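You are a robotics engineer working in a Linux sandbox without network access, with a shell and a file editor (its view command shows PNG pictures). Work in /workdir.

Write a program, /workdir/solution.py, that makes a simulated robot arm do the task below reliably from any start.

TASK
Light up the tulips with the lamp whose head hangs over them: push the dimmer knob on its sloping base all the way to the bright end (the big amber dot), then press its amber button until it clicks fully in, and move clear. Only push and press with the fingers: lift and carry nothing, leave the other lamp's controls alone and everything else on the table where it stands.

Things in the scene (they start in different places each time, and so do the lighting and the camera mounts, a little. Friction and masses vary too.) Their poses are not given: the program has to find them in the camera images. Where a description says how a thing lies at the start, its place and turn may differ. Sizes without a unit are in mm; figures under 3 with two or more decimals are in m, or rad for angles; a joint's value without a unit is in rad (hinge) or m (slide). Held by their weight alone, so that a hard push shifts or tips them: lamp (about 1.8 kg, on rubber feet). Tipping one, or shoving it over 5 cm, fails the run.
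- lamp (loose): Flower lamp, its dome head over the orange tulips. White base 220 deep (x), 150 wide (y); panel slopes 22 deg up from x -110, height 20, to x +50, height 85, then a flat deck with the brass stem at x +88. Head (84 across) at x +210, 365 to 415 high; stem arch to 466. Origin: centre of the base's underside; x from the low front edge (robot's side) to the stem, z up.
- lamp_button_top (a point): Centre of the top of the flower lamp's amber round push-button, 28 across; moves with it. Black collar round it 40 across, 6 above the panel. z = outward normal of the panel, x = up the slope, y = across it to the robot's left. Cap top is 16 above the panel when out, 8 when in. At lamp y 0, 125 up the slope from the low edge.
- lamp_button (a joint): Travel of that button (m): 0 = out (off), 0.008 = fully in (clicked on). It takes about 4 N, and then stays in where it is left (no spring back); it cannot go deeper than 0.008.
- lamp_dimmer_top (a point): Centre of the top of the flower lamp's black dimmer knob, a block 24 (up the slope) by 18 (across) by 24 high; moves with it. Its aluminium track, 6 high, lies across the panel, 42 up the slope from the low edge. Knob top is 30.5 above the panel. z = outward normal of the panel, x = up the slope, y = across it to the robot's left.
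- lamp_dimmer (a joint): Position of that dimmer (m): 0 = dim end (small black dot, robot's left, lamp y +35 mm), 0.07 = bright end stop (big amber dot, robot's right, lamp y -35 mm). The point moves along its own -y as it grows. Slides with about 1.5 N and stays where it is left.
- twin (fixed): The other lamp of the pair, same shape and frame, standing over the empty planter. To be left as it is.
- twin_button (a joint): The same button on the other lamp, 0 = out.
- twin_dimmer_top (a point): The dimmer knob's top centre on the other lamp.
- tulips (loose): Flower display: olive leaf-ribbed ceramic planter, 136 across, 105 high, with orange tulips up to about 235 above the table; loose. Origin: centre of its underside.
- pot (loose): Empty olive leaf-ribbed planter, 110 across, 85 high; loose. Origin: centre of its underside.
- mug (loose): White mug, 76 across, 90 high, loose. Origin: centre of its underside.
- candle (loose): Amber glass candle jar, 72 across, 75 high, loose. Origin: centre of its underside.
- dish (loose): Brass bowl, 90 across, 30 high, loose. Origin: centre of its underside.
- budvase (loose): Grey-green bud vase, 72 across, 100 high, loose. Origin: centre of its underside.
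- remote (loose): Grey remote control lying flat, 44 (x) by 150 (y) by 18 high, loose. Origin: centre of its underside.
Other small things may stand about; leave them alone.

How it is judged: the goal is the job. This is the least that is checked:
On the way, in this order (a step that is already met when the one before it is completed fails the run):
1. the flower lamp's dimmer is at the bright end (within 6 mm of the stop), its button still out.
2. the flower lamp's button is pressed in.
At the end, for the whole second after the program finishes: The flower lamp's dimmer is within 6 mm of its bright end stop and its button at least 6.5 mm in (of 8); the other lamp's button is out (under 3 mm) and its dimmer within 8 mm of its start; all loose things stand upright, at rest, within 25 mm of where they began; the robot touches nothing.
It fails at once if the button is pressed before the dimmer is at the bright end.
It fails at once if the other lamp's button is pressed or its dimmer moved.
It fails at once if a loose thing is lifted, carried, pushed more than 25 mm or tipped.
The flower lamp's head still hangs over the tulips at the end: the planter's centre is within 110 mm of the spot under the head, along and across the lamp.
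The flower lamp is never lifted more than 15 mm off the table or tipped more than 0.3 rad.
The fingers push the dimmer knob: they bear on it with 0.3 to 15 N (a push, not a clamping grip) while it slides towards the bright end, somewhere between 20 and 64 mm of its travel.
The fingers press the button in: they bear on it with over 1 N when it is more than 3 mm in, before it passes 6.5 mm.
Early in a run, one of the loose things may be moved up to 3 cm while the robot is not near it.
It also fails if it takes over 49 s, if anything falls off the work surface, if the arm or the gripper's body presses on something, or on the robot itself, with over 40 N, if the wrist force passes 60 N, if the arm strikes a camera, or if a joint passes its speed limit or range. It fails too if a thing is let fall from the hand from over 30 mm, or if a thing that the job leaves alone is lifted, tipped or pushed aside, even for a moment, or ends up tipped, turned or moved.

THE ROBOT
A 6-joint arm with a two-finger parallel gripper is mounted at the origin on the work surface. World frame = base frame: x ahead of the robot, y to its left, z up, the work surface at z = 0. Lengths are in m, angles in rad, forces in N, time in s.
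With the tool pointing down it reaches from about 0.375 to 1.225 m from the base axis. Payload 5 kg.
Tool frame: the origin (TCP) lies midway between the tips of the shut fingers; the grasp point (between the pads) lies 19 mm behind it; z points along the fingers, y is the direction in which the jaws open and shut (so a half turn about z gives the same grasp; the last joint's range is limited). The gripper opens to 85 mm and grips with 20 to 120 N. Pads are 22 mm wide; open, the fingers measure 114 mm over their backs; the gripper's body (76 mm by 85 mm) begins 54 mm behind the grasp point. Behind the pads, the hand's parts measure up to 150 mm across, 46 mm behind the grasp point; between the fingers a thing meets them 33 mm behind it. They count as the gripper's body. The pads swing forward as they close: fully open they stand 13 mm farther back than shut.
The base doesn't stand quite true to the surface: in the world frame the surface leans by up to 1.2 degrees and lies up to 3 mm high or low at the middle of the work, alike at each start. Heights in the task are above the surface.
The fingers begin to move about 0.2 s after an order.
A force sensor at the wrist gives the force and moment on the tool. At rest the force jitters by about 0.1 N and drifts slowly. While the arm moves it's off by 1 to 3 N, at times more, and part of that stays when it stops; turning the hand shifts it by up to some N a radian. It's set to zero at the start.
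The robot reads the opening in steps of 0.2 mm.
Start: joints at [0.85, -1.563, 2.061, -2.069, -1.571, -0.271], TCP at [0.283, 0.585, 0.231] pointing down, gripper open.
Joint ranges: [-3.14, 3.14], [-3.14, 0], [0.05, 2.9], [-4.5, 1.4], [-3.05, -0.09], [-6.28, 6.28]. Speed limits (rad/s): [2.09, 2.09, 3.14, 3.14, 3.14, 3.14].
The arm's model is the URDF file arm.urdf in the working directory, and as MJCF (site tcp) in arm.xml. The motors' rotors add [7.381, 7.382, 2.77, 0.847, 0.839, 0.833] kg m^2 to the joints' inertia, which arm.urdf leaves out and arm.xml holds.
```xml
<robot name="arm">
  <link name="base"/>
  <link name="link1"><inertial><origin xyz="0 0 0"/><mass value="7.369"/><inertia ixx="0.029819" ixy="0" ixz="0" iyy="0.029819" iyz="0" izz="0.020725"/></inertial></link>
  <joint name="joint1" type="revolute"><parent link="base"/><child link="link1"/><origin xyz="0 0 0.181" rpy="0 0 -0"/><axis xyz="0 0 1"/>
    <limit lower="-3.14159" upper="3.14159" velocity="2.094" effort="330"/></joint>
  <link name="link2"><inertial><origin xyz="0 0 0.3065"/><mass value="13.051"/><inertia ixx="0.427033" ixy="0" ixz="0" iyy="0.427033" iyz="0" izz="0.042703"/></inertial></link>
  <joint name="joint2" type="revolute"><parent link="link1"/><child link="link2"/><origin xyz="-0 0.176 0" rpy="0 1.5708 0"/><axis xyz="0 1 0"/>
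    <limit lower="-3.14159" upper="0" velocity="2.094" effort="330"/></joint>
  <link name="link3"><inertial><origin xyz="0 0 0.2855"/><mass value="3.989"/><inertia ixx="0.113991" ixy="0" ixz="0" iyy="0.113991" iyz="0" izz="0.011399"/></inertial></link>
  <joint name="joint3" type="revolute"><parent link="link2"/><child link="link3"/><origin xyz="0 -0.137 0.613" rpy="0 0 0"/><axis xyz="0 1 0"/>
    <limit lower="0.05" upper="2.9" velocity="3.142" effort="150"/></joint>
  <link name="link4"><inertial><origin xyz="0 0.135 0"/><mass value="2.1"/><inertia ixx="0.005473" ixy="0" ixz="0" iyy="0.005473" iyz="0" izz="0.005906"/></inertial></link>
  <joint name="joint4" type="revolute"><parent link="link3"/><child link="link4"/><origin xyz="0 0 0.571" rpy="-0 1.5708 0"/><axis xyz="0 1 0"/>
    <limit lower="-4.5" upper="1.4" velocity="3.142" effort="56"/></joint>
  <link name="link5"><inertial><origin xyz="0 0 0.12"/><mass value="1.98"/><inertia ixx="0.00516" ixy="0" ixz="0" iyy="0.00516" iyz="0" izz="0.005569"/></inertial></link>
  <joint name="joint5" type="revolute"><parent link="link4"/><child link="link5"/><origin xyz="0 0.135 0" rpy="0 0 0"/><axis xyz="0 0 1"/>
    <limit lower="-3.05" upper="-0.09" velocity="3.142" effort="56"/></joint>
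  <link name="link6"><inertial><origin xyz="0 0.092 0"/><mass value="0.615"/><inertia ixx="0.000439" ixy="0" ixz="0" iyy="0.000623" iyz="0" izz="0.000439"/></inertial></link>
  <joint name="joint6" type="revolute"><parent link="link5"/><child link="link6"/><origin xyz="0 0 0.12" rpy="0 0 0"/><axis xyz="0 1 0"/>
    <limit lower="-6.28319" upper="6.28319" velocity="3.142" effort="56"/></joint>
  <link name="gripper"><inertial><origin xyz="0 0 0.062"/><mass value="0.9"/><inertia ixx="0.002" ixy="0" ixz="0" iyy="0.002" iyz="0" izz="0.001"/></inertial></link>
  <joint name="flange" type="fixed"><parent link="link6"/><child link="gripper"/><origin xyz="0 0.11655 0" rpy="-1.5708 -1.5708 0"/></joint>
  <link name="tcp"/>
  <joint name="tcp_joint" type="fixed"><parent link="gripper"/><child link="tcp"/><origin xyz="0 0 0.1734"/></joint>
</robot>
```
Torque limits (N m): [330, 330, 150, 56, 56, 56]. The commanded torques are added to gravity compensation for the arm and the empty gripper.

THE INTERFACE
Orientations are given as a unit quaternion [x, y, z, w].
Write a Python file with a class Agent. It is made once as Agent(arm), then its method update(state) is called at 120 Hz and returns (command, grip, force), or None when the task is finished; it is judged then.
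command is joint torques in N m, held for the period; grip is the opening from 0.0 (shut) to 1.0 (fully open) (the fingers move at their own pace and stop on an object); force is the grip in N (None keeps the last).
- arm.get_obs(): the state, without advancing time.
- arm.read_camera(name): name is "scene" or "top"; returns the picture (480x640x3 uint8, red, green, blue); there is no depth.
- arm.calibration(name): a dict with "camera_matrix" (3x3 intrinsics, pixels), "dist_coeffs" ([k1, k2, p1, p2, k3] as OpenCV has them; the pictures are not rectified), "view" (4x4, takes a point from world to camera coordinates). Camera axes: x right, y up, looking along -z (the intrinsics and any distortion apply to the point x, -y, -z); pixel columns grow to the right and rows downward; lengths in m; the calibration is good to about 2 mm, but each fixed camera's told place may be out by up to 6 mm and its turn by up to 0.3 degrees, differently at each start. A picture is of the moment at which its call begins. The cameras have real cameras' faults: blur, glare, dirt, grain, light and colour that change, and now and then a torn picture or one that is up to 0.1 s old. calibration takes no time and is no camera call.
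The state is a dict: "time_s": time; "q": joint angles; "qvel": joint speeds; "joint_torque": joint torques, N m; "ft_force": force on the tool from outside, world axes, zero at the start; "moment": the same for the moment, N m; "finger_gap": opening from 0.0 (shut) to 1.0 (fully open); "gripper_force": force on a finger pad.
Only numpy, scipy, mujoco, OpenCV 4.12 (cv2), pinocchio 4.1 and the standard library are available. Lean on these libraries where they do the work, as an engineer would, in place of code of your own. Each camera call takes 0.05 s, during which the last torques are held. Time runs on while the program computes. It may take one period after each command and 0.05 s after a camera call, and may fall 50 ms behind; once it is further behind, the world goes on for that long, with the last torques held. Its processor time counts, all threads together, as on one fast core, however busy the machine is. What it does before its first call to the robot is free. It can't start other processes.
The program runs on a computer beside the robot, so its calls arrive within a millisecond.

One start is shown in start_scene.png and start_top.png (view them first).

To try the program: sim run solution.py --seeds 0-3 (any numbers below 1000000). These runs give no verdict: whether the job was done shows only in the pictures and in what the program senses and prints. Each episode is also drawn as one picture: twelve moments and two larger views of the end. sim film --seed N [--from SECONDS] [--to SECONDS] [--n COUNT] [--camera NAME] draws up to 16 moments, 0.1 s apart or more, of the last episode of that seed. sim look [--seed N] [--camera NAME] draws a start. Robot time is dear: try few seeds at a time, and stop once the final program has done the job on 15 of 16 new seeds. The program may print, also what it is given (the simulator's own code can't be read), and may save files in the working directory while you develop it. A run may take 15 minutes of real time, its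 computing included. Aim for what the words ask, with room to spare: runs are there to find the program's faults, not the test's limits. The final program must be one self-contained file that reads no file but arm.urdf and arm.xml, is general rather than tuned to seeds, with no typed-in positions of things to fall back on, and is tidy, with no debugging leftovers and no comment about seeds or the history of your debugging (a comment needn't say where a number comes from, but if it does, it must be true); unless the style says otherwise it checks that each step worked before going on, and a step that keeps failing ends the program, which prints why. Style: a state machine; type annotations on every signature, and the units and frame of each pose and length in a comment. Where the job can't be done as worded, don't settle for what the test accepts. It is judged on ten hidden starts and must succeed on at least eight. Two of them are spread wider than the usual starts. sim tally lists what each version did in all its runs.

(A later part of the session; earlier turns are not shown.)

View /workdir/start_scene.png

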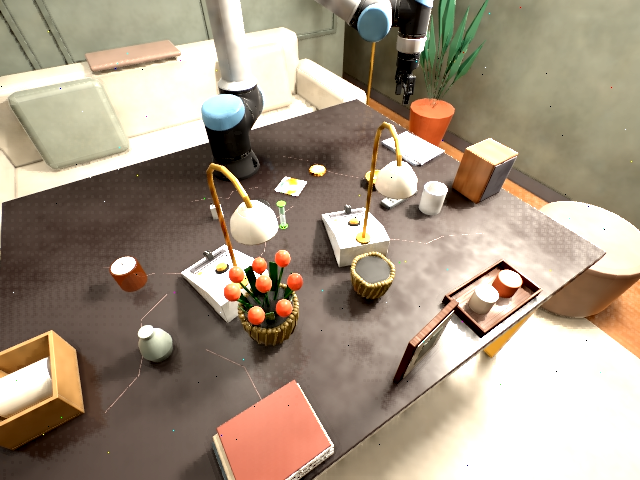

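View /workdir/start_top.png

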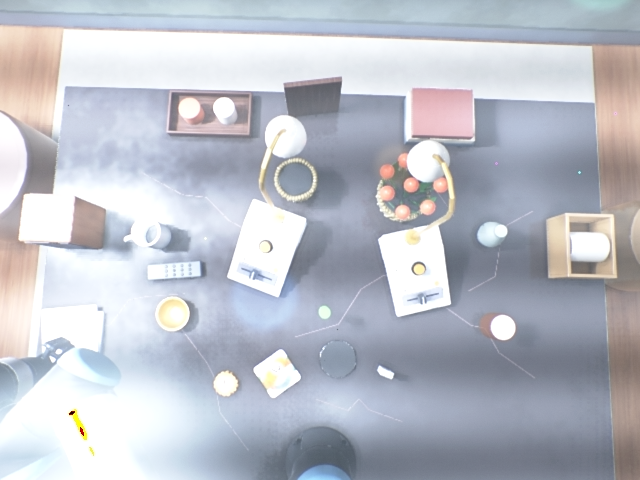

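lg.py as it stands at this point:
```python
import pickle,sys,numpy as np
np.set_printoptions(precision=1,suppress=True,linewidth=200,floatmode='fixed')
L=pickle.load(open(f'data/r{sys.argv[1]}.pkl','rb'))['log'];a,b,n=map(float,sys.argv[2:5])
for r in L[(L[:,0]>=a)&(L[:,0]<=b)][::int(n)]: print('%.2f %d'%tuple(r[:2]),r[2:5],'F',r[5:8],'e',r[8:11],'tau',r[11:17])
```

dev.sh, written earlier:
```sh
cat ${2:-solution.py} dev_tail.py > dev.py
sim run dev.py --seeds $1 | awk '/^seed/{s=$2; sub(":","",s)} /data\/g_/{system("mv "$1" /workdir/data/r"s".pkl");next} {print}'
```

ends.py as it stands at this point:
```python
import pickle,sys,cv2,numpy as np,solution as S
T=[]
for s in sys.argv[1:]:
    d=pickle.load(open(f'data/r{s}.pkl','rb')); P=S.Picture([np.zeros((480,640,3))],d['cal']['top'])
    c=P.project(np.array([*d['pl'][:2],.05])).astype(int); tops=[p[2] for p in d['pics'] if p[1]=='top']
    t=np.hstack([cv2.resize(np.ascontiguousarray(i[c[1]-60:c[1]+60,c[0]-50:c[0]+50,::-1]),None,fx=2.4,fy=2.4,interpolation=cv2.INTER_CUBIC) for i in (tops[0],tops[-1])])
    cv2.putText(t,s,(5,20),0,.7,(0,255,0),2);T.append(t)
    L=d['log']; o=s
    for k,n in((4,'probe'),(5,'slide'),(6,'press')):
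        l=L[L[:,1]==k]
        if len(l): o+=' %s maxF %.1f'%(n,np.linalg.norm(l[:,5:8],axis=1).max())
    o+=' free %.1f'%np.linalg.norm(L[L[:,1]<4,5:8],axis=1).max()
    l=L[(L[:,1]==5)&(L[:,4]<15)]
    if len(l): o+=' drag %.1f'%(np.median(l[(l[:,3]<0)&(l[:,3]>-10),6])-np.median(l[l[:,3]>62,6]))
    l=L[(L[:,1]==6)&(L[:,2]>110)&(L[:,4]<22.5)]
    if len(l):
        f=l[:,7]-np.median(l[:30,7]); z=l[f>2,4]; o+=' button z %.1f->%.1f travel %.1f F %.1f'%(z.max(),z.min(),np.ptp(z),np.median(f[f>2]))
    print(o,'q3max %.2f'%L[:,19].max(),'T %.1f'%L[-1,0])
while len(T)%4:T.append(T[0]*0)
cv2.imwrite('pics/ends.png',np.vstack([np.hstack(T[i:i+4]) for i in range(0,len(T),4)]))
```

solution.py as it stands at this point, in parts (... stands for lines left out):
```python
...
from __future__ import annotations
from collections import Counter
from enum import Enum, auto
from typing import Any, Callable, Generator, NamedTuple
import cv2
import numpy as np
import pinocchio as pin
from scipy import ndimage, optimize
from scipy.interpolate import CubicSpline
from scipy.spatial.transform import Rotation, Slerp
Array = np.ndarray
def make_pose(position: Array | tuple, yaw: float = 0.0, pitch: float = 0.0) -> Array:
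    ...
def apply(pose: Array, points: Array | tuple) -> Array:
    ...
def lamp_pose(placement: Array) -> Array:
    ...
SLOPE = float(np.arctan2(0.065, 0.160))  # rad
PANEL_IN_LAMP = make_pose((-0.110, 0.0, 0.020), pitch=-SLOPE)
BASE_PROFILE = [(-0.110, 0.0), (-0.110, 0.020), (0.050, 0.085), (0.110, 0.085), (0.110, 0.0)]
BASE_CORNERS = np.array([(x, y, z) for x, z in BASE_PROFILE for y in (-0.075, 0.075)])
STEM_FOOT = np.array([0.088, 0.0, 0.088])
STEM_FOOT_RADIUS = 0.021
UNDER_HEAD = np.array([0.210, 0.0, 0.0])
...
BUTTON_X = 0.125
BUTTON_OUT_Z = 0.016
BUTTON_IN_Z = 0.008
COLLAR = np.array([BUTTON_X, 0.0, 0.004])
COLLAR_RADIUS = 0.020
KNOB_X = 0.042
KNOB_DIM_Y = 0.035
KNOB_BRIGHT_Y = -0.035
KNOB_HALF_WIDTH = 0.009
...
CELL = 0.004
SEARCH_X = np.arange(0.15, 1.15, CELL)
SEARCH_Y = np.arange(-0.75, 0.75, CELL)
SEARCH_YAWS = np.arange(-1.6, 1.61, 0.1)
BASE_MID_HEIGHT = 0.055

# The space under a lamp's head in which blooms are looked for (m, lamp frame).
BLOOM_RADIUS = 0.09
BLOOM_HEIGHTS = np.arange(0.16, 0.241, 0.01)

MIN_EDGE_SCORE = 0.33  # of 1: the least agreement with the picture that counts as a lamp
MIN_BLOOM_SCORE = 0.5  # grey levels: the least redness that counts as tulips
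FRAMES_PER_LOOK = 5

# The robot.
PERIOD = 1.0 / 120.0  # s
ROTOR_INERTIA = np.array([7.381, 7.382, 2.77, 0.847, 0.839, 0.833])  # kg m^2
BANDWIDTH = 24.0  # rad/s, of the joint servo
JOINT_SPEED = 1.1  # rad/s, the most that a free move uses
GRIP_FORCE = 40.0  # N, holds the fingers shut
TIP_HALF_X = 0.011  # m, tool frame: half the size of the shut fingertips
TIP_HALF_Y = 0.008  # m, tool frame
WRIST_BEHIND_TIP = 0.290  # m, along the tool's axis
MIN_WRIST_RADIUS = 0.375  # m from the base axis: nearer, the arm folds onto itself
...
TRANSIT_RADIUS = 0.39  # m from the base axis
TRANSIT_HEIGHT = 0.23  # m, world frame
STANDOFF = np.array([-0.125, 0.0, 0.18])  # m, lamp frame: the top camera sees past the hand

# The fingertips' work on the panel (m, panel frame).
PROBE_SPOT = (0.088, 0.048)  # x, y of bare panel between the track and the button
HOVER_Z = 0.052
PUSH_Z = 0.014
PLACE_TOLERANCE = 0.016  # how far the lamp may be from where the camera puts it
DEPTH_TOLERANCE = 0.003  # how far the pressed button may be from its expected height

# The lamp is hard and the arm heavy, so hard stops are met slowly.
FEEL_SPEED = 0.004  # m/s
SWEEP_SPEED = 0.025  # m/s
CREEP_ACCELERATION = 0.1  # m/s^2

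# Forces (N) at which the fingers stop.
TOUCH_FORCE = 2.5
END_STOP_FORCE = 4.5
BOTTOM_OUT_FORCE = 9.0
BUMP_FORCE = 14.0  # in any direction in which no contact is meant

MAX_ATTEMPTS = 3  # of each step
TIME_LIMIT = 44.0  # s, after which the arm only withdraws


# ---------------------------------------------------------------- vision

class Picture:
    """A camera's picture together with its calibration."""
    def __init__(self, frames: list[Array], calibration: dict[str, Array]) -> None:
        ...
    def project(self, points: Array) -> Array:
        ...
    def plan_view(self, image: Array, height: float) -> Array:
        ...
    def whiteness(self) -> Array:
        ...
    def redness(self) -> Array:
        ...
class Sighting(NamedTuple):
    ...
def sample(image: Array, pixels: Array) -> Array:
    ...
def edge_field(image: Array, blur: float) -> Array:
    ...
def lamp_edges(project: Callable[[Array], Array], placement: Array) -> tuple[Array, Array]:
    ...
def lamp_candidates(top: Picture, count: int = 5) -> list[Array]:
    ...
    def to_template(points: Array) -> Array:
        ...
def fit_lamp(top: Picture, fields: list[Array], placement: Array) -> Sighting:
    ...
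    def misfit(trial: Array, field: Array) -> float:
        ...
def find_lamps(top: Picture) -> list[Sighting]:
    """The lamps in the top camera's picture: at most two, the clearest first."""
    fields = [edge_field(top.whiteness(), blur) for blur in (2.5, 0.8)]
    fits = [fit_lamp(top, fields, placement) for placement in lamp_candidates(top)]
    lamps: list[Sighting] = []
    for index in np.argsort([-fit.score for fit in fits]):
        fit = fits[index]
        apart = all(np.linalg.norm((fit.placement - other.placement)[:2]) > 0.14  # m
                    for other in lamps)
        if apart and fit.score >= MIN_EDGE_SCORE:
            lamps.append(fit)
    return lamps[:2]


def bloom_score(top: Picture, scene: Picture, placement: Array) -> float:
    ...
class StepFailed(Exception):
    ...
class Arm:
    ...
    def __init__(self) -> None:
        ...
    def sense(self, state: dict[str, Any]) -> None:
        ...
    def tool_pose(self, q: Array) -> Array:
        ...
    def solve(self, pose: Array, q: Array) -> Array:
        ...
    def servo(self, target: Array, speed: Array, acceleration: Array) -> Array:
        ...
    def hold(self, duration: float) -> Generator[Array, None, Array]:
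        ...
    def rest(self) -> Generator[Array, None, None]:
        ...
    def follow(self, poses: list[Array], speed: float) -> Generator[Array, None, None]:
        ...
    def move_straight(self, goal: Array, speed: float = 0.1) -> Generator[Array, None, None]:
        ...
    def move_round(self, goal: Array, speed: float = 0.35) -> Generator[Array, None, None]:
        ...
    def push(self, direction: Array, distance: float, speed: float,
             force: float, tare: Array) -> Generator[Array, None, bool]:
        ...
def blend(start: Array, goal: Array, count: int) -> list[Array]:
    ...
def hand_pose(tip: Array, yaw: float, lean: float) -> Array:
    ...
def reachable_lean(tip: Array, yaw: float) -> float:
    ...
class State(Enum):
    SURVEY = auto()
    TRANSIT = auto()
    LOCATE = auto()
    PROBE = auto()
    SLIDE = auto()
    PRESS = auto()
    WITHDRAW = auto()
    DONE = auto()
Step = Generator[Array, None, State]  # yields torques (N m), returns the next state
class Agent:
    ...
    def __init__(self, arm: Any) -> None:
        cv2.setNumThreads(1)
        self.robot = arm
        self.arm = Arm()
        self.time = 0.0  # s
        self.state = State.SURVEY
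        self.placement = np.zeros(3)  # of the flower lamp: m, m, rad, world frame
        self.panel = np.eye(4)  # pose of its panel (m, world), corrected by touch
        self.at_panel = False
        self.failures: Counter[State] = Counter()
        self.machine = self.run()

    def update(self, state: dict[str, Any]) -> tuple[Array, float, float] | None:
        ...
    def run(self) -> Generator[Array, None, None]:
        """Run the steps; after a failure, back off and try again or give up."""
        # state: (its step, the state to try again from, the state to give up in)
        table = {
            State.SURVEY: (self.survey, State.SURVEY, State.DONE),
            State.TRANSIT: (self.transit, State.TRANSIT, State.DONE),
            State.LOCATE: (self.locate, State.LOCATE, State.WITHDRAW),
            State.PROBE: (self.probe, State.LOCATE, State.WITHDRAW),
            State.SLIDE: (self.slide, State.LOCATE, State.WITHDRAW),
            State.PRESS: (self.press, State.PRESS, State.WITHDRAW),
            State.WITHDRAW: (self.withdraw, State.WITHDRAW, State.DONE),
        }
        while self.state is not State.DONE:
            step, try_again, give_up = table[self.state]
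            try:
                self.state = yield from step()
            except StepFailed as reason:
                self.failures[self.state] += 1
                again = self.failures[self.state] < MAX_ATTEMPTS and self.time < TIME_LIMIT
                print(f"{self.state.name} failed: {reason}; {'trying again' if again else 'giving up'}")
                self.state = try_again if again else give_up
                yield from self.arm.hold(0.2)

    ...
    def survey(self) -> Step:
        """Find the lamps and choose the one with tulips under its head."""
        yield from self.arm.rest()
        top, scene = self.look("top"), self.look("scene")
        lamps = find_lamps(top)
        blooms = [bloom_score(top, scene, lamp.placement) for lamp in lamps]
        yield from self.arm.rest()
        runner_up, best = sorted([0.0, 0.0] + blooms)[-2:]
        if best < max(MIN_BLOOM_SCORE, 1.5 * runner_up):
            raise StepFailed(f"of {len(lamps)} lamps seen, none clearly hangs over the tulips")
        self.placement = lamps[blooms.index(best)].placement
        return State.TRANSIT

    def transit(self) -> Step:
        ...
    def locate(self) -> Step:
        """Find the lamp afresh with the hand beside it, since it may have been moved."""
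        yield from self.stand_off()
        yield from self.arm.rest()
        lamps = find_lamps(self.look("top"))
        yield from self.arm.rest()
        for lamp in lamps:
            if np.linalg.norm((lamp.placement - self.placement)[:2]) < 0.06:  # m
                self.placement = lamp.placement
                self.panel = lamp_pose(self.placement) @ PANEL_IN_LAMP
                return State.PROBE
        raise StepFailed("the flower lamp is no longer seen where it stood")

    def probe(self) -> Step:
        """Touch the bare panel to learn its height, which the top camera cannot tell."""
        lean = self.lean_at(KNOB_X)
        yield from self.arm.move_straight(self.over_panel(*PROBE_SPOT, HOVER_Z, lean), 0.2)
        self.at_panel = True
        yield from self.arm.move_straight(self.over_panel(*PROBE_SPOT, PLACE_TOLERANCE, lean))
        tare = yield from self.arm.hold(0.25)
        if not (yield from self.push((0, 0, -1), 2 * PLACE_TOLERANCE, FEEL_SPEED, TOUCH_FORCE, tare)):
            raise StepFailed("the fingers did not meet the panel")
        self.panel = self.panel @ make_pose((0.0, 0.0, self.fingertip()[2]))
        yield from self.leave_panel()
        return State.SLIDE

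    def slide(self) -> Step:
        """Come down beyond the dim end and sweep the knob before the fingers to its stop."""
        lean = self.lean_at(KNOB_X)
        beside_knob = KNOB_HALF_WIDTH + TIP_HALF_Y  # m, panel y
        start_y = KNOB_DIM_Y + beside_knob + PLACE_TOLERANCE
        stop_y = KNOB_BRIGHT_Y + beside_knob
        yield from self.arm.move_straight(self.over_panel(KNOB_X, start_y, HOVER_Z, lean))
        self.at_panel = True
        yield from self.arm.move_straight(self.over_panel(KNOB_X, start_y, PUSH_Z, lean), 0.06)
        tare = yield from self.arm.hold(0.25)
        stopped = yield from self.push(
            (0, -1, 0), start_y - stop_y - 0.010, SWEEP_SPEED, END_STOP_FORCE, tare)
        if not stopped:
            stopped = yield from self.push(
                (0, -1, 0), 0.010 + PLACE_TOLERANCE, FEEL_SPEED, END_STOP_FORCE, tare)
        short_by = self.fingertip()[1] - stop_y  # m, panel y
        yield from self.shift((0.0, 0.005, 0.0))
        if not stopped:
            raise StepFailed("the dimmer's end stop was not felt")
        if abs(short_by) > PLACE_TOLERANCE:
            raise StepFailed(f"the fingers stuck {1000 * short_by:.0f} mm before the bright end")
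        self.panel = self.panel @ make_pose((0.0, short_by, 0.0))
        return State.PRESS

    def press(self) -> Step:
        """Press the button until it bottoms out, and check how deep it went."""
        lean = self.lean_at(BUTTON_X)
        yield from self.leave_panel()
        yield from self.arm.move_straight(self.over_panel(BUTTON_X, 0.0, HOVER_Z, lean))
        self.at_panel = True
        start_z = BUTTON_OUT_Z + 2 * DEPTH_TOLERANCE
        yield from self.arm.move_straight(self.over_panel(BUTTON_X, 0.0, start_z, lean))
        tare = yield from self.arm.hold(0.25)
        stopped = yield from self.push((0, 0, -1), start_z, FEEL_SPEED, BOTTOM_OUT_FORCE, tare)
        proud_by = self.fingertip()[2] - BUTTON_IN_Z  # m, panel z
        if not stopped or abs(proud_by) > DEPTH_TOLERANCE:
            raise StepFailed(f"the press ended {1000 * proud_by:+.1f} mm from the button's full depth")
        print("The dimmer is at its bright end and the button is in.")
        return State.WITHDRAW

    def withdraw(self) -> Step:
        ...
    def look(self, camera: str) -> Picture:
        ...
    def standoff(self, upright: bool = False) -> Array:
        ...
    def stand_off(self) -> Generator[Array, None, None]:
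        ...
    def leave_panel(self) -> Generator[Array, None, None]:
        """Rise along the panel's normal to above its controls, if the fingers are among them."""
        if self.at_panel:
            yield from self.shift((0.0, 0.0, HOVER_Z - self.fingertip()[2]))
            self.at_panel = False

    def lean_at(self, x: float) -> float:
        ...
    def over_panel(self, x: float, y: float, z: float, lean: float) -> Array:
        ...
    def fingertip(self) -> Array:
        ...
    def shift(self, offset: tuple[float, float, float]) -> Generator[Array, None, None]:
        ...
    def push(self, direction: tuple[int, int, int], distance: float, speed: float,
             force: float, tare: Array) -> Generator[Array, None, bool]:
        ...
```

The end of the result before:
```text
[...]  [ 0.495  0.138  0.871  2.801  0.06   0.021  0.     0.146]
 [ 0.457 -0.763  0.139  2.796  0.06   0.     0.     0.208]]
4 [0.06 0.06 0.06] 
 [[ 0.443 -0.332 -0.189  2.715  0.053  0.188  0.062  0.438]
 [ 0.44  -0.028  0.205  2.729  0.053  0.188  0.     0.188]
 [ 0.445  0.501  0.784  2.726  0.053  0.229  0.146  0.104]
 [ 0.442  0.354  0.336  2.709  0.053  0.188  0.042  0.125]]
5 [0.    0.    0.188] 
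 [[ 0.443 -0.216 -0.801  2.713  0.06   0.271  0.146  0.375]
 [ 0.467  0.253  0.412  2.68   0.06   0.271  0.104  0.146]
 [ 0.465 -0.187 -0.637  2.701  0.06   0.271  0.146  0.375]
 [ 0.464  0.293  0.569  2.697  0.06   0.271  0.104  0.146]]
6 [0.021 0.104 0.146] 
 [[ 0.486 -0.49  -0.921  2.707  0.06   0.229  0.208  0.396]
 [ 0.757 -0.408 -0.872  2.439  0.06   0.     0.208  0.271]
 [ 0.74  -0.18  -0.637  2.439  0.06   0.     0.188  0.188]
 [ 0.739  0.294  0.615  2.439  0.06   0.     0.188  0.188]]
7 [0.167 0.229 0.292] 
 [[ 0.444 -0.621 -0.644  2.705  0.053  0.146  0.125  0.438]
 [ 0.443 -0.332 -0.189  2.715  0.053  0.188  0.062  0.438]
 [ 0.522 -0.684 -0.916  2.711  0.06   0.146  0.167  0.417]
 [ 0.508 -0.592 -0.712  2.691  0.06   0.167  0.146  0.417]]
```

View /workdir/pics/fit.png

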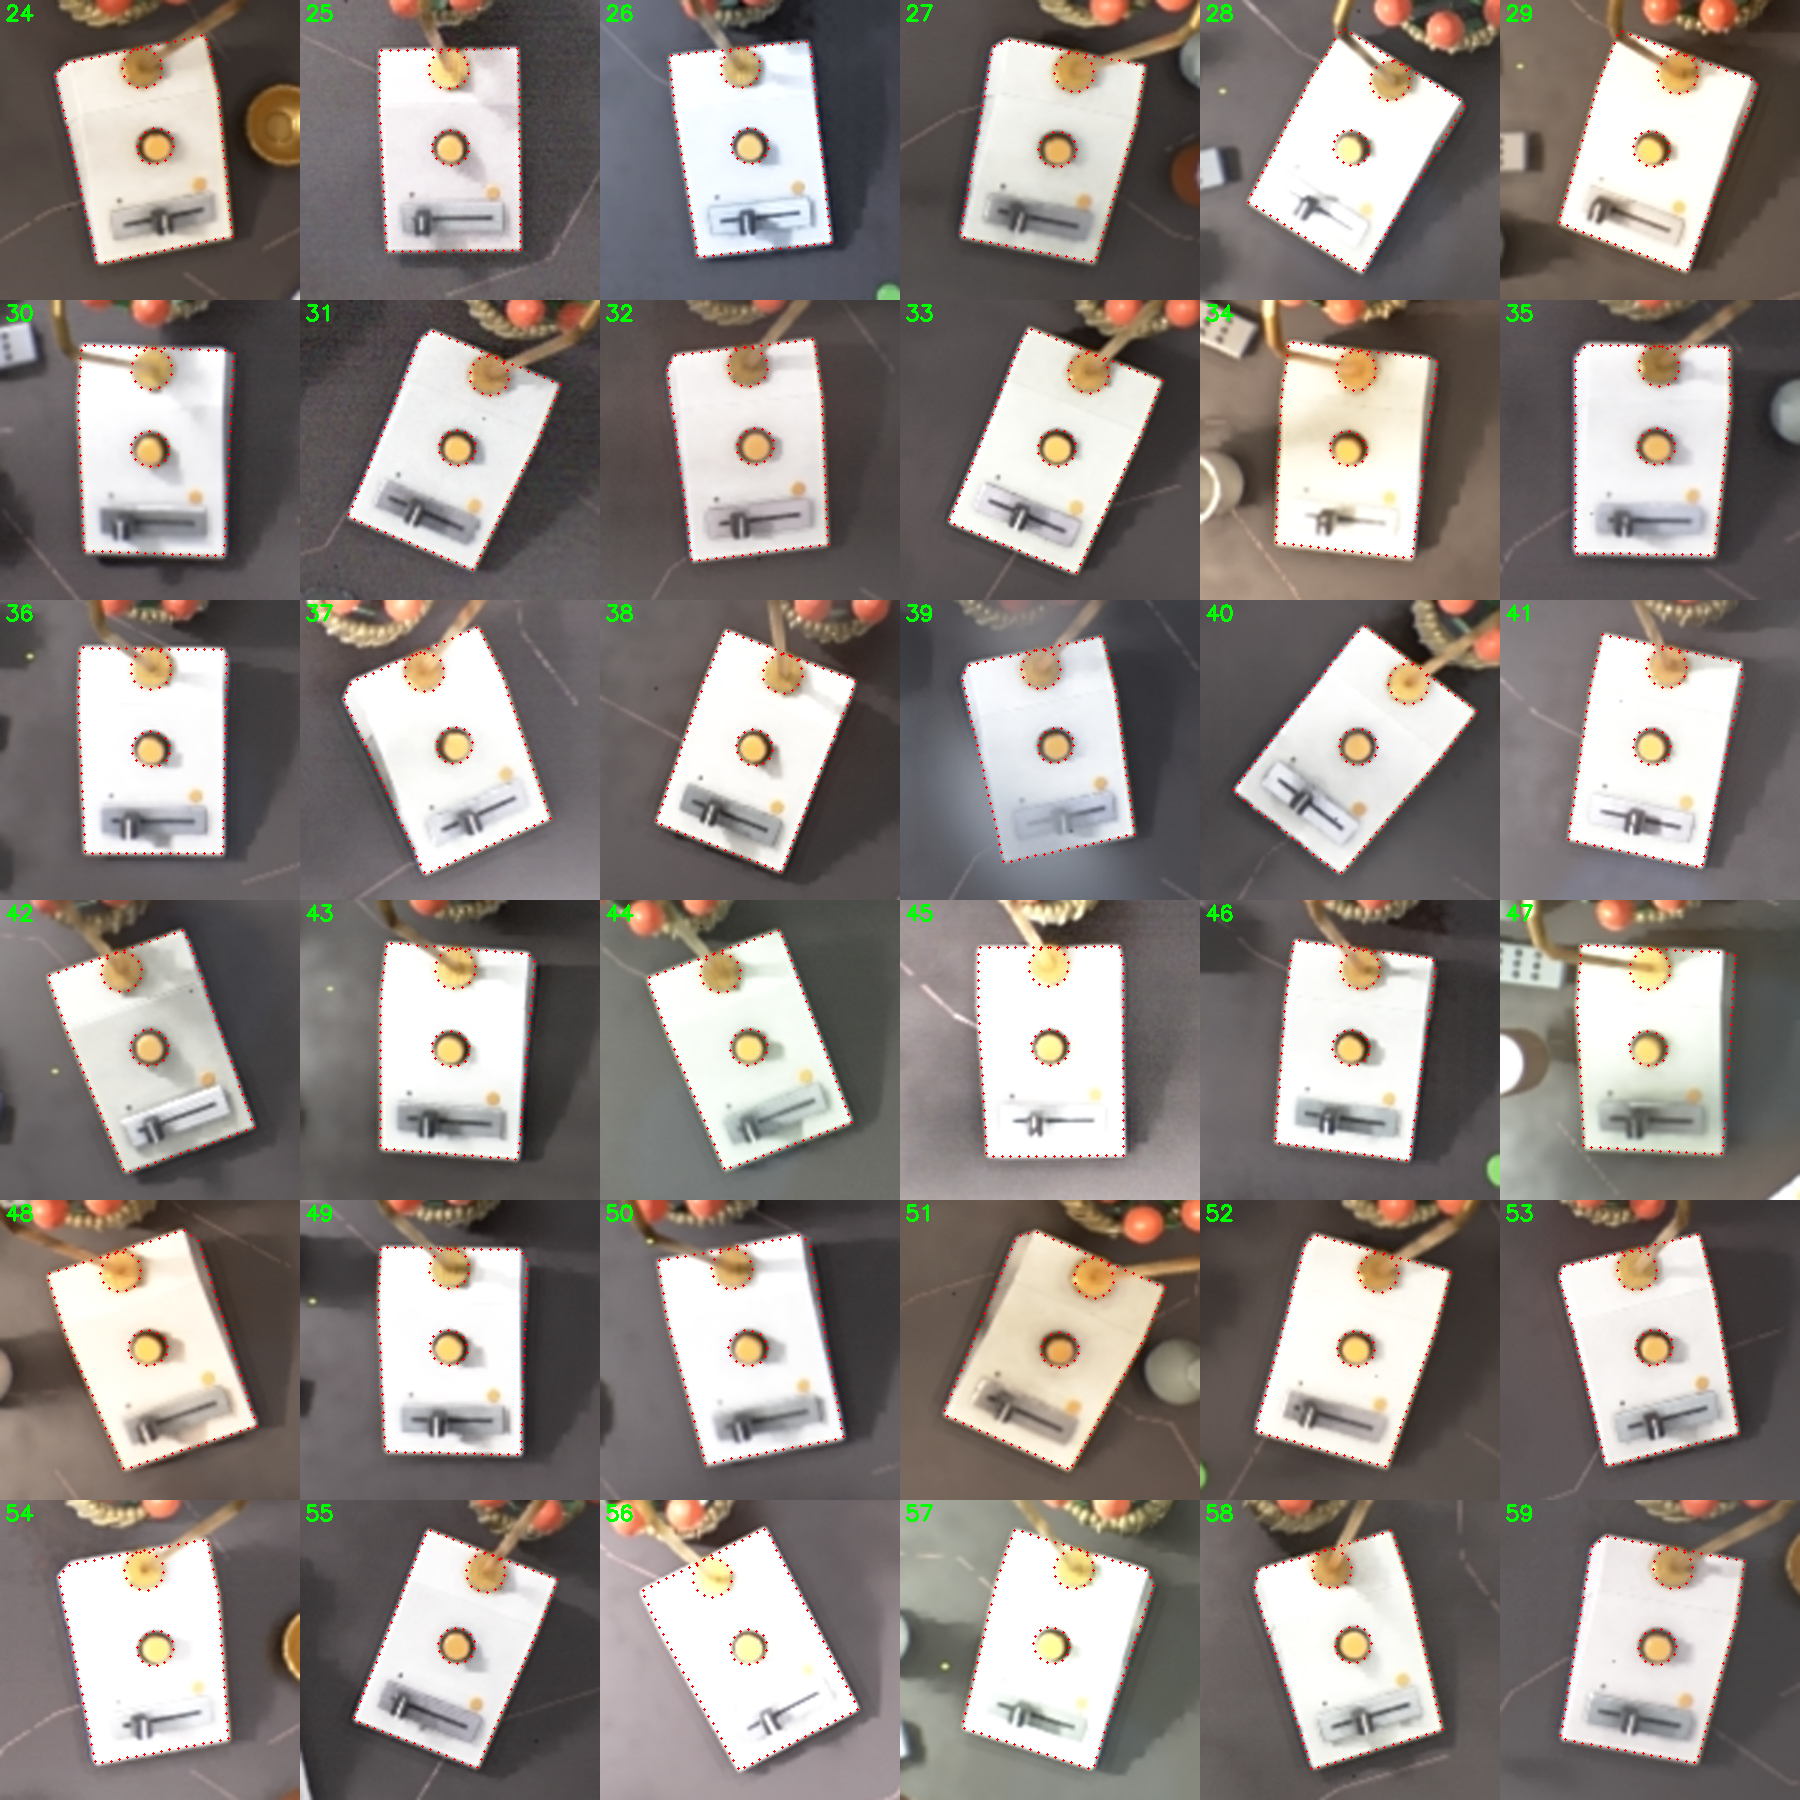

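```bash
cd /workdir; python - <<'E'
s=open('solution.py').read()
def rep(a,b):
    global s
    assert s.count(a)==1,a
    s=s.replace(a,b)
rep("TIME_LIMIT = 44.0  # s, after which the arm only withdraws","LAST_RETRY_TIME = 39.0  # s, after which a failed step is not tried again")
rep("self.time < TIME_LIMIT","self.time < LAST_RETRY_TIME")
rep("""        stopped = yield from self.push(
            (0, -1, 0), start_y - stop_y - 0.010, SWEEP_SPEED""","""        stopped = yield from self.push(
            (0, -1, 0), start_y - stop_y - PLACE_TOLERANCE, SWEEP_SPEED""")
rep("0.010 + PLACE_TOLERANCE, FEEL","2 * PLACE_TOLERANCE, FEEL")
rep("if abs(short_by) > PLACE_TOLERANCE:","if short_by > PLACE_TOLERANCE + DEPTH_TOLERANCE:")
rep("DEPTH_TOLERANCE = 0.003  # how far the pressed button may be from its expected height","DEPTH_TOLERANCE = 0.003  # how far from its expected place a stop may be felt")
s=s.replace("DEPTH_TOLERANCE","TOUCH_TOLERANCE")
rep("picture: at most two, the clearest first","picture, the clearest first")
rep("return lamps[:2]","return lamps")
rep("lamps = find_lamps(top)\n","lamps = find_lamps(top)[:2]\n")
rep("""        runner_up, best = sorted([0.0, 0.0] + blooms)[-2:]
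        if best < max(MIN_BLOOM_SCORE, 1.5 * runner_up):""","""        other, best = sorted(blooms + [UNSEEN_BLOOM_SCORE] * (2 - len(blooms)))
        if best < max(MIN_BLOOM_SCORE, 2.0 * other):""")
rep("FRAMES_PER_LOOK = 5\n","UNSEEN_BLOOM_SCORE = 2.0  # grey levels: assumed for a lamp that is not found\nFRAMES_PER_LOOK = 5\n")
rep("""                self.panel = lamp_pose(self.placement) @ PANEL_IN_LAMP
                return State.PROBE
""","""                self.panel = lamp_pose(self.placement) @ PANEL_IN_LAMP
                if self.height_error is None:
                    return State.PROBE
                self.panel = self.panel @ make_pose((0.0, 0.0, self.height_error))
                return State.SLIDE
""")
rep("""        self.panel = self.panel @ make_pose((0.0, 0.0, self.fingertip()[2]))
""","""        self.height_error = float(self.fingertip()[2])
        self.panel = self.panel @ make_pose((0.0, 0.0, self.height_error))
""")
rep("        self.at_panel = False\n        self.failures","        self.height_error: float | None = None  # m, panel z: the felt panel over the seen one\n        self.at_panel = False\n        self.failures")
open('solution.py','w').write(s)
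E
cat > df.py <<'E'
import pickle,sys,cv2,numpy as np
T=[]
def n(i):
    g=cv2.cvtColor(i,cv2.COLOR_RGB2GRAY).astype(np.float32); h=g-cv2.GaussianBlur(g,(0,0),8)
    return np.clip(128+50*h/(np.sqrt(cv2.GaussianBlur(h*h,(0,0),14))+4),0,255)
for s in sys.argv[1:]:
    t=[p[2] for p in pickle.load(open(f'data/r{s}.pkl','rb'))['pics'] if p[1]=='top']
    im=np.ascontiguousarray(np.dstack([n(t[-1]),n(t[1]),n(t[0])]).astype(np.uint8)[70:410,90:570]); cv2.putText(im,s,(5,20),0,.7,(0,255,0),2);T.append(im)
while len(T)%4:T.append(T[0]*0)
cv2.imwrite('pics/df.png',np.vstack([np.hstack(T[i:i+4]) for i in range(0,len(T),4)]))
E
for s in 30 34 25 37; do bash dev.sh $s | grep -v -e SURVEY\ \\[ -e "LOCATE \[" -e drawn -e "DONE" -e printed -e " run$"; done; python ends.py 30 34 25 37; python df.py 1 22 18 11 30 34 25 37
```

View /workdir/pics/df.png

```text
seed 30: ran (30.92 s, 1.09 s of it while the program computed)
  peaks (forces smoothed over 0.04 s; joint_speed as a share of its limit): {'wrist_N': 11.34, 'joint_speed': 0.46}
    0.9 TRANSIT [ 0.41    0.225  -0.0625] corr [-271.7 -250.2   88.8] tip [282.3 585.1 230.6] lean 0.00
    4.6 PROBE [ 0.41    0.2249 -0.0636] corr [0. 0. 0.] tip [ 46.1   0.1 149.6] lean 0.07
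    11.9 SLIDE [ 0.41    0.2249 -0.0636] corr [-0.  -0.  -1.8] tip [87.9 48.  52. ] lean 0.07
    19.9 PRESS [ 0.41    0.2249 -0.0636] corr [-0.   6.8 -1.8] tip [ 41.7 -13.8  13.9] lean 0.11
    The dimmer is at its bright end and the button is in.
    26.3 WITHDRAW [ 0.41    0.2249 -0.0636] corr [-0.   6.8 -1.8] tip [125.    0.    8.3] lean 0.11
    end shift [ 0.0001 -0.0001  0.0016] 0.6832662017618181
seed 34: ran (30.37 s, 1.17 s of it while the program computed)
  peaks (forces smoothed over 0.04 s; joint_speed as a share of its limit): {'wrist_N': 10.66, 'joint_speed': 0.46}
    0.9 TRANSIT [ 0.4101  0.2497 -0.0953] corr [-261.8 -287.6   84.8] tip [282.4 585.1 230.7] lean 0.00
    4.8 PROBE [ 0.4101  0.2501 -0.095 ] corr [-0.  0. -0.] tip [ 46.2  -0.3 150.2] lean 0.18
    11.8 SLIDE [ 0.4101  0.2501 -0.095 ] corr [-0.   0.  -0.5] tip [88. 48. 52.] lean 0.18
    19.4 PRESS [ 0.4101  0.2501 -0.095 ] corr [-0.   8.3 -0.5] tip [ 41.8 -13.7  13.9] lean 0.21
    The dimmer is at its bright end and the button is in.
    25.8 WITHDRAW [ 0.4101  0.2501 -0.095 ] corr [-0.   8.3 -0.5] tip [125.    0.    8.4] lean 0.21
    end shift [ 0.0002 -0.0001  0.0001] 0.6506682382778298
seed 25: ran (31.9 s, 1.32 s of it while the program computed)
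  peaks (forces smoothed over 0.04 s; joint_speed as a share of its limit): {'wrist_N': 11.34, 'joint_speed': 0.53}
    1.0 TRANSIT [ 0.4896  0.0685 -0.0092] corr [-358.6  -73.   124.1] tip [282.3 585.1 230.7] lean 0.00
    5.2 PROBE [ 0.49    0.0689 -0.011 ] corr [0. 0. 0.] tip [ 45.6  -0.7 149.6] lean 0.11
    12.6 SLIDE [ 0.49    0.0689 -0.011 ] corr [ 0.   0.  -2.3] tip [88. 48. 52.] lean 0.11
    20.8 PRESS [ 0.49    0.0689 -0.011 ] corr [-0.   5.7 -2.3] tip [ 42.  -13.6  14. ] lean 0.11
    The dimmer is at its bright end and the button is in.
    27.1 WITHDRAW [ 0.49    0.0689 -0.011 ] corr [-0.   5.7 -2.3] tip [125.   -0.    8.6] lean 0.11
    end shift [-0.0001  0.     -0.0007] 0.6572631084643835
seed 37: ran (31.81 s, 1.12 s of it while the program computed)
  peaks (forces smoothed over 0.04 s; joint_speed as a share of its limit): {'wrist_N': 9.87, 'joint_speed': 0.53}
    0.9 TRANSIT [ 0.6335 -0.2068  0.4021] corr [-370.7  438.2  129. ] tip [282.4 585.1 230.7] lean 0.00
    6.8 PROBE [ 0.6332 -0.2065  0.4016] corr [0. 0. 0.] tip [ 45.6  -0.3 153.6] lean 0.39
    13.5 SLIDE [ 0.6332 -0.2065  0.4016] corr [-0.   0.   1.2] tip [88.  48.  51.9] lean 0.39
    21.1 PRESS [ 0.6332 -0.2065  0.4016] corr [-0.   8.3  1.2] tip [ 42.1 -13.5  14.1] lean 0.39
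    The dimmer is at its bright end and the button is in.
    27.7 WITHDRAW [ 0.6332 -0.2065  0.4016] corr [-0.   8.3  1.2] tip [124.9  -0.    7.3] lean 0.39
    end shift [0.0001 0.0001 0.0003] 0.6750789775608512
30 probe maxF 4.4 slide maxF 6.4 press maxF 14.0 free 4.7 drag 1.4 button z 16.4->8.2 travel 8.2 F 3.8 q3max 2.69 T 28.8
34 probe maxF 4.6 slide maxF 5.7 press maxF 12.9 free 4.1 drag 1.4 button z 16.5->8.3 travel 8.2 F 3.8 q3max 2.71 T 28.2
25 probe maxF 4.7 slide maxF 6.5 press maxF 14.5 free 4.2 drag 1.2 button z 16.7->8.5 travel 8.2 F 4.0 q3max 2.69 T 29.7
37 probe maxF 6.2 slide maxF 5.7 press maxF 11.4 free 4.4 drag 1.7 button z 15.4->7.2 travel 8.2 F 3.9 q3max 2.53 T 29.6
```

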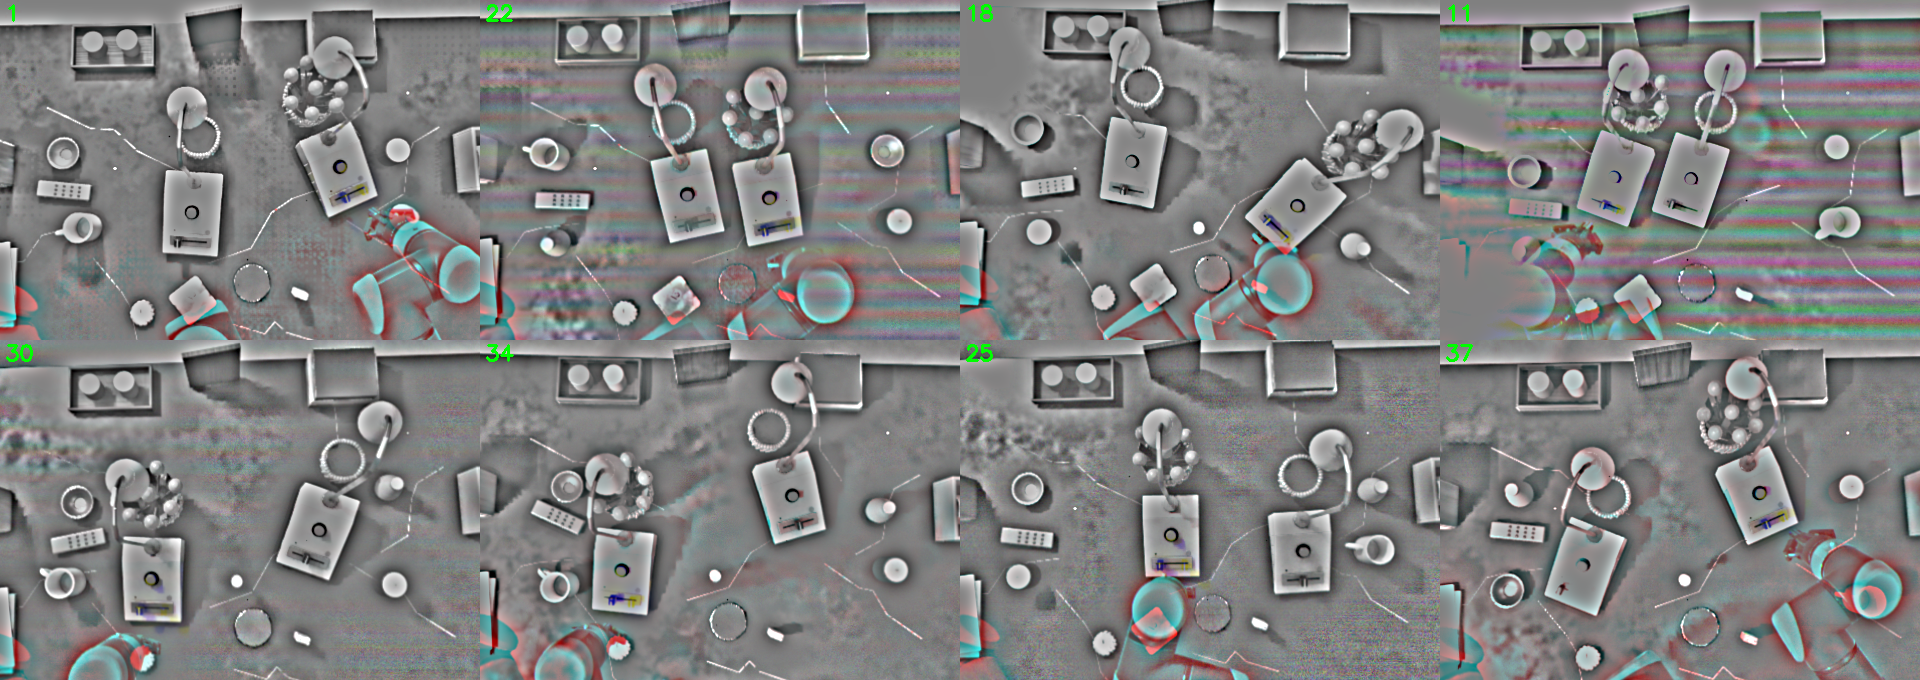

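```bash
cd /workdir; cat solution.py > exp.py; cat >> exp.py <<'E'

def _press(self):
    lean=self.lean_at(KNOB_X)
    yield from self.leave_panel()
    for (x,y),d,f in(((KNOB_X+.036,-.035),(-1,0,0),2.),((KNOB_X,-.075),(0,1,0),1.0)):
        yield from self.arm.move_straight(self.over_panel(x,y,HOVER_Z,lean)); self.at_panel=True
        yield from self.arm.move_straight(self.over_panel(x,y,.034,lean))
        tare=yield from self.arm.hold(.25)
        yield from self.push((0,0,-1),.02,.01,3.,tare)
        tare=yield from self.arm.hold(.25)
        r=yield from self.push(d,.028,.005,f,tare)
        print('touch',d,r,self.fingertip()*1000)
        yield from self.shift(tuple(-.004*np.array(d)))
        yield from self.leave_panel()
    return State.DONE
Agent.press=_press
E
bash dev.sh 37 exp.py | tail -8; python lg.py 37 30 45 10 | cut -d e -f1 | awk 'NR>15'|head -50; python -c "
import pickle;print(pickle.load(open('data/r37.pkl','rb'))['log'][::400,-1])"
```

```text
    13.5 SLIDE [ 0.6332 -0.2065  0.4016] corr [-0.   0.   1.2] tip [88.  48.  51.9] lean 0.39
    21.1 PRESS [ 0.6332 -0.2065  0.4016] corr [-0.   8.3  1.2] tip [ 42.1 -13.5  14.1] lean 0.39
    touch (-1, 0, 0) True [ 62.8092 -35.0155  14.0144]
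    touch (0, 1, 0) True [ 42.0084 -63.022   14.0456]
    37.7 DONE [ 0.6332 -0.2065  0.4016] corr [-0.   8.3  1.2] tip [ 41.9 -66.9  52. ] lean 0.39
    end shift [-0.      0.0004  0.    ] 0.6606522649845227
seed 37 drawn, picture: /workdir/pics/film_71_37.png
1 run
31.25 6 [ 42.0 -75.1  34.1] F [ 0.4  0.4 -0.2] 
31.33 6 [ 42.0 -75.0  34.0] F [ 0.1  0.5 -0.2] 
31.42 6 [ 42.0 -75.0  34.0] F [ 0.3  0.3 -0.2] 
31.50 6 [ 42.0 -75.1  34.0] F [0.3 0.4 0.1] 
31.58 6 [ 42.0 -75.0  33.2] F [0.4 0.9 0.2] 
31.67 6 [ 42.0 -75.0  32.3] F [ 0.1  0.8 -0.1] 
31.75 6 [ 42.0 -75.0  31.4] F [ 0.7  0.7 -0.3] 
31.83 6 [ 42.0 -75.0  30.6] F [ 0.3  0.6 -0.3] 
31.92 6 [ 42.0 -75.0  29.8] F [ 0.3  0.7 -0.4] 
32.00 6 [ 42.0 -75.0  28.9] F [ 0.6  0.6 -0.8] 
32.08 6 [ 42.0 -75.0  28.1] F [ 0.5  0.4 -0.8] 
32.17 6 [ 42.1 -75.0  27.3] F [ 0.4  0.8 -0.3] 
32.25 6 [ 42.0 -75.0  26.5] F [ 0.4  0.5 -0.7] 
32.33 6 [ 42.0 -75.0  25.6] F [ 0.5  0.1 -0.4] 
32.42 6 [ 42.0 -75.0  24.8] F [0.2 0.5 0.0] 
32.50 6 [ 42.0 -75.0  23.9] F [ 0.3  0.7 -0.7] 
32.58 6 [ 42.0 -75.0  23.1] F [ 0.2  0.9 -0.4] 
32.67 6 [ 42.0 -75.0  22.3] F [ 0.4  0.8 -0.3] 
32.75 6 [ 42.0 -75.0  21.5] F [0.2 0.4 0.2] 
32.83 6 [ 42.1 -75.0  20.7] F [ 0.6  0.2 -0.3] 
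32.92 6 [ 42.0 -75.0  19.8] F [ 0.3  0.3 -0.3] 
33.00 6 [ 42.0 -75.0  18.9] F [ 0.1  0.5 -0.2] 
33.08 6 [ 42.0 -75.0  18.1] F [ 0.4  0.4 -0.3] 
33.17 6 [ 42.0 -75.0  17.3] F [ 0.8  0.1 -0.5] 
33.25 6 [ 42.0 -74.9  16.5] F [ 0.5  0.0 -0.4] 
33.33 6 [ 42.0 -75.0  15.6] F [ 0.3  0.0 -0.3] 
33.42 6 [ 42.0 -75.0  14.8] F [ 0.7  0.2 -0.3] 
33.50 6 [ 42.0 -75.0  14.0] F [ 0.3  0.3 -0.8] 
33.58 6 [ 42.0 -75.1  13.9] F [ 0.5  0.7 -0.3] 
33.67 6 [ 42.0 -75.0  14.0] F [ 0.2  0.5 -0.5] 
33.75 6 [ 42.0 -75.0  14.1] F [ 0.1  0.4 -0.5] 
33.83 6 [ 42.0 -74.9  14.0] F [ 0.4  0.1 -0.3] 
33.92 6 [ 42.0 -74.5  14.0] F [ 0.3  0.1 -0.1] 
34.00 6 [ 42.0 -74.0  14.0] F [ 0.5  0.2 -0.4] 
34.08 6 [ 42.0 -73.5  14.0] F [ 0.5 -0.2 -0.2] 
34.17 6 [ 42.0 -73.1  14.0] F [ 0.5 -0.1 -0.2] 
34.25 6 [ 42.0 -72.8  14.0] F [ 0.5 -0.1 -0.4] 
34.33 6 [ 42.0 -72.4  14.0] F [ 0.2 -0.3 -0.6] 
34.42 6 [ 42.0 -71.9  14.0] F [ 0.3  0.1 -0.5] 
34.50 6 [ 42.0 -71.5  14.0] F [ 0.2  0.1 -0.2] 
34.58 6 [ 42.0 -71.1  14.0] F [ 0.1  0.1 -0.4] 
34.67 6 [ 42.0 -70.7  14.0] F [ 0.4  0.3 -0.4] 
34.75 6 [ 42.0 -70.3  14.0] F [ 0.4  0.5 -0.1] 
34.83 6 [ 42.0 -69.8  14.0] F [0.1 0.5 0.3] 
34.92 6 [ 42.0 -69.4  14.0] F [ 0.3  0.1 -0.1] 
35.00 6 [ 42.0 -69.0  14.0] F [ 0.3  0.4 -0.3] 
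35.08 6 [ 42.0 -68.6  14.0] F [ 0.3 -0.0  0.1] 
35.17 6 [ 42.0 -68.2  14.0] F [ 0.2 -0.1  0.3] 
35.25 6 [ 42.0 -67.8  14.0] F [0.2 0.1 0.0] 
35.33 6 [ 42.0 -67.4  14.0] F [ 0.4 -0.2  0.1] 
[ 1.00117096  0.          0.          0.          0.         -0.
  0.          0.          0.          0.          0.        ]
```

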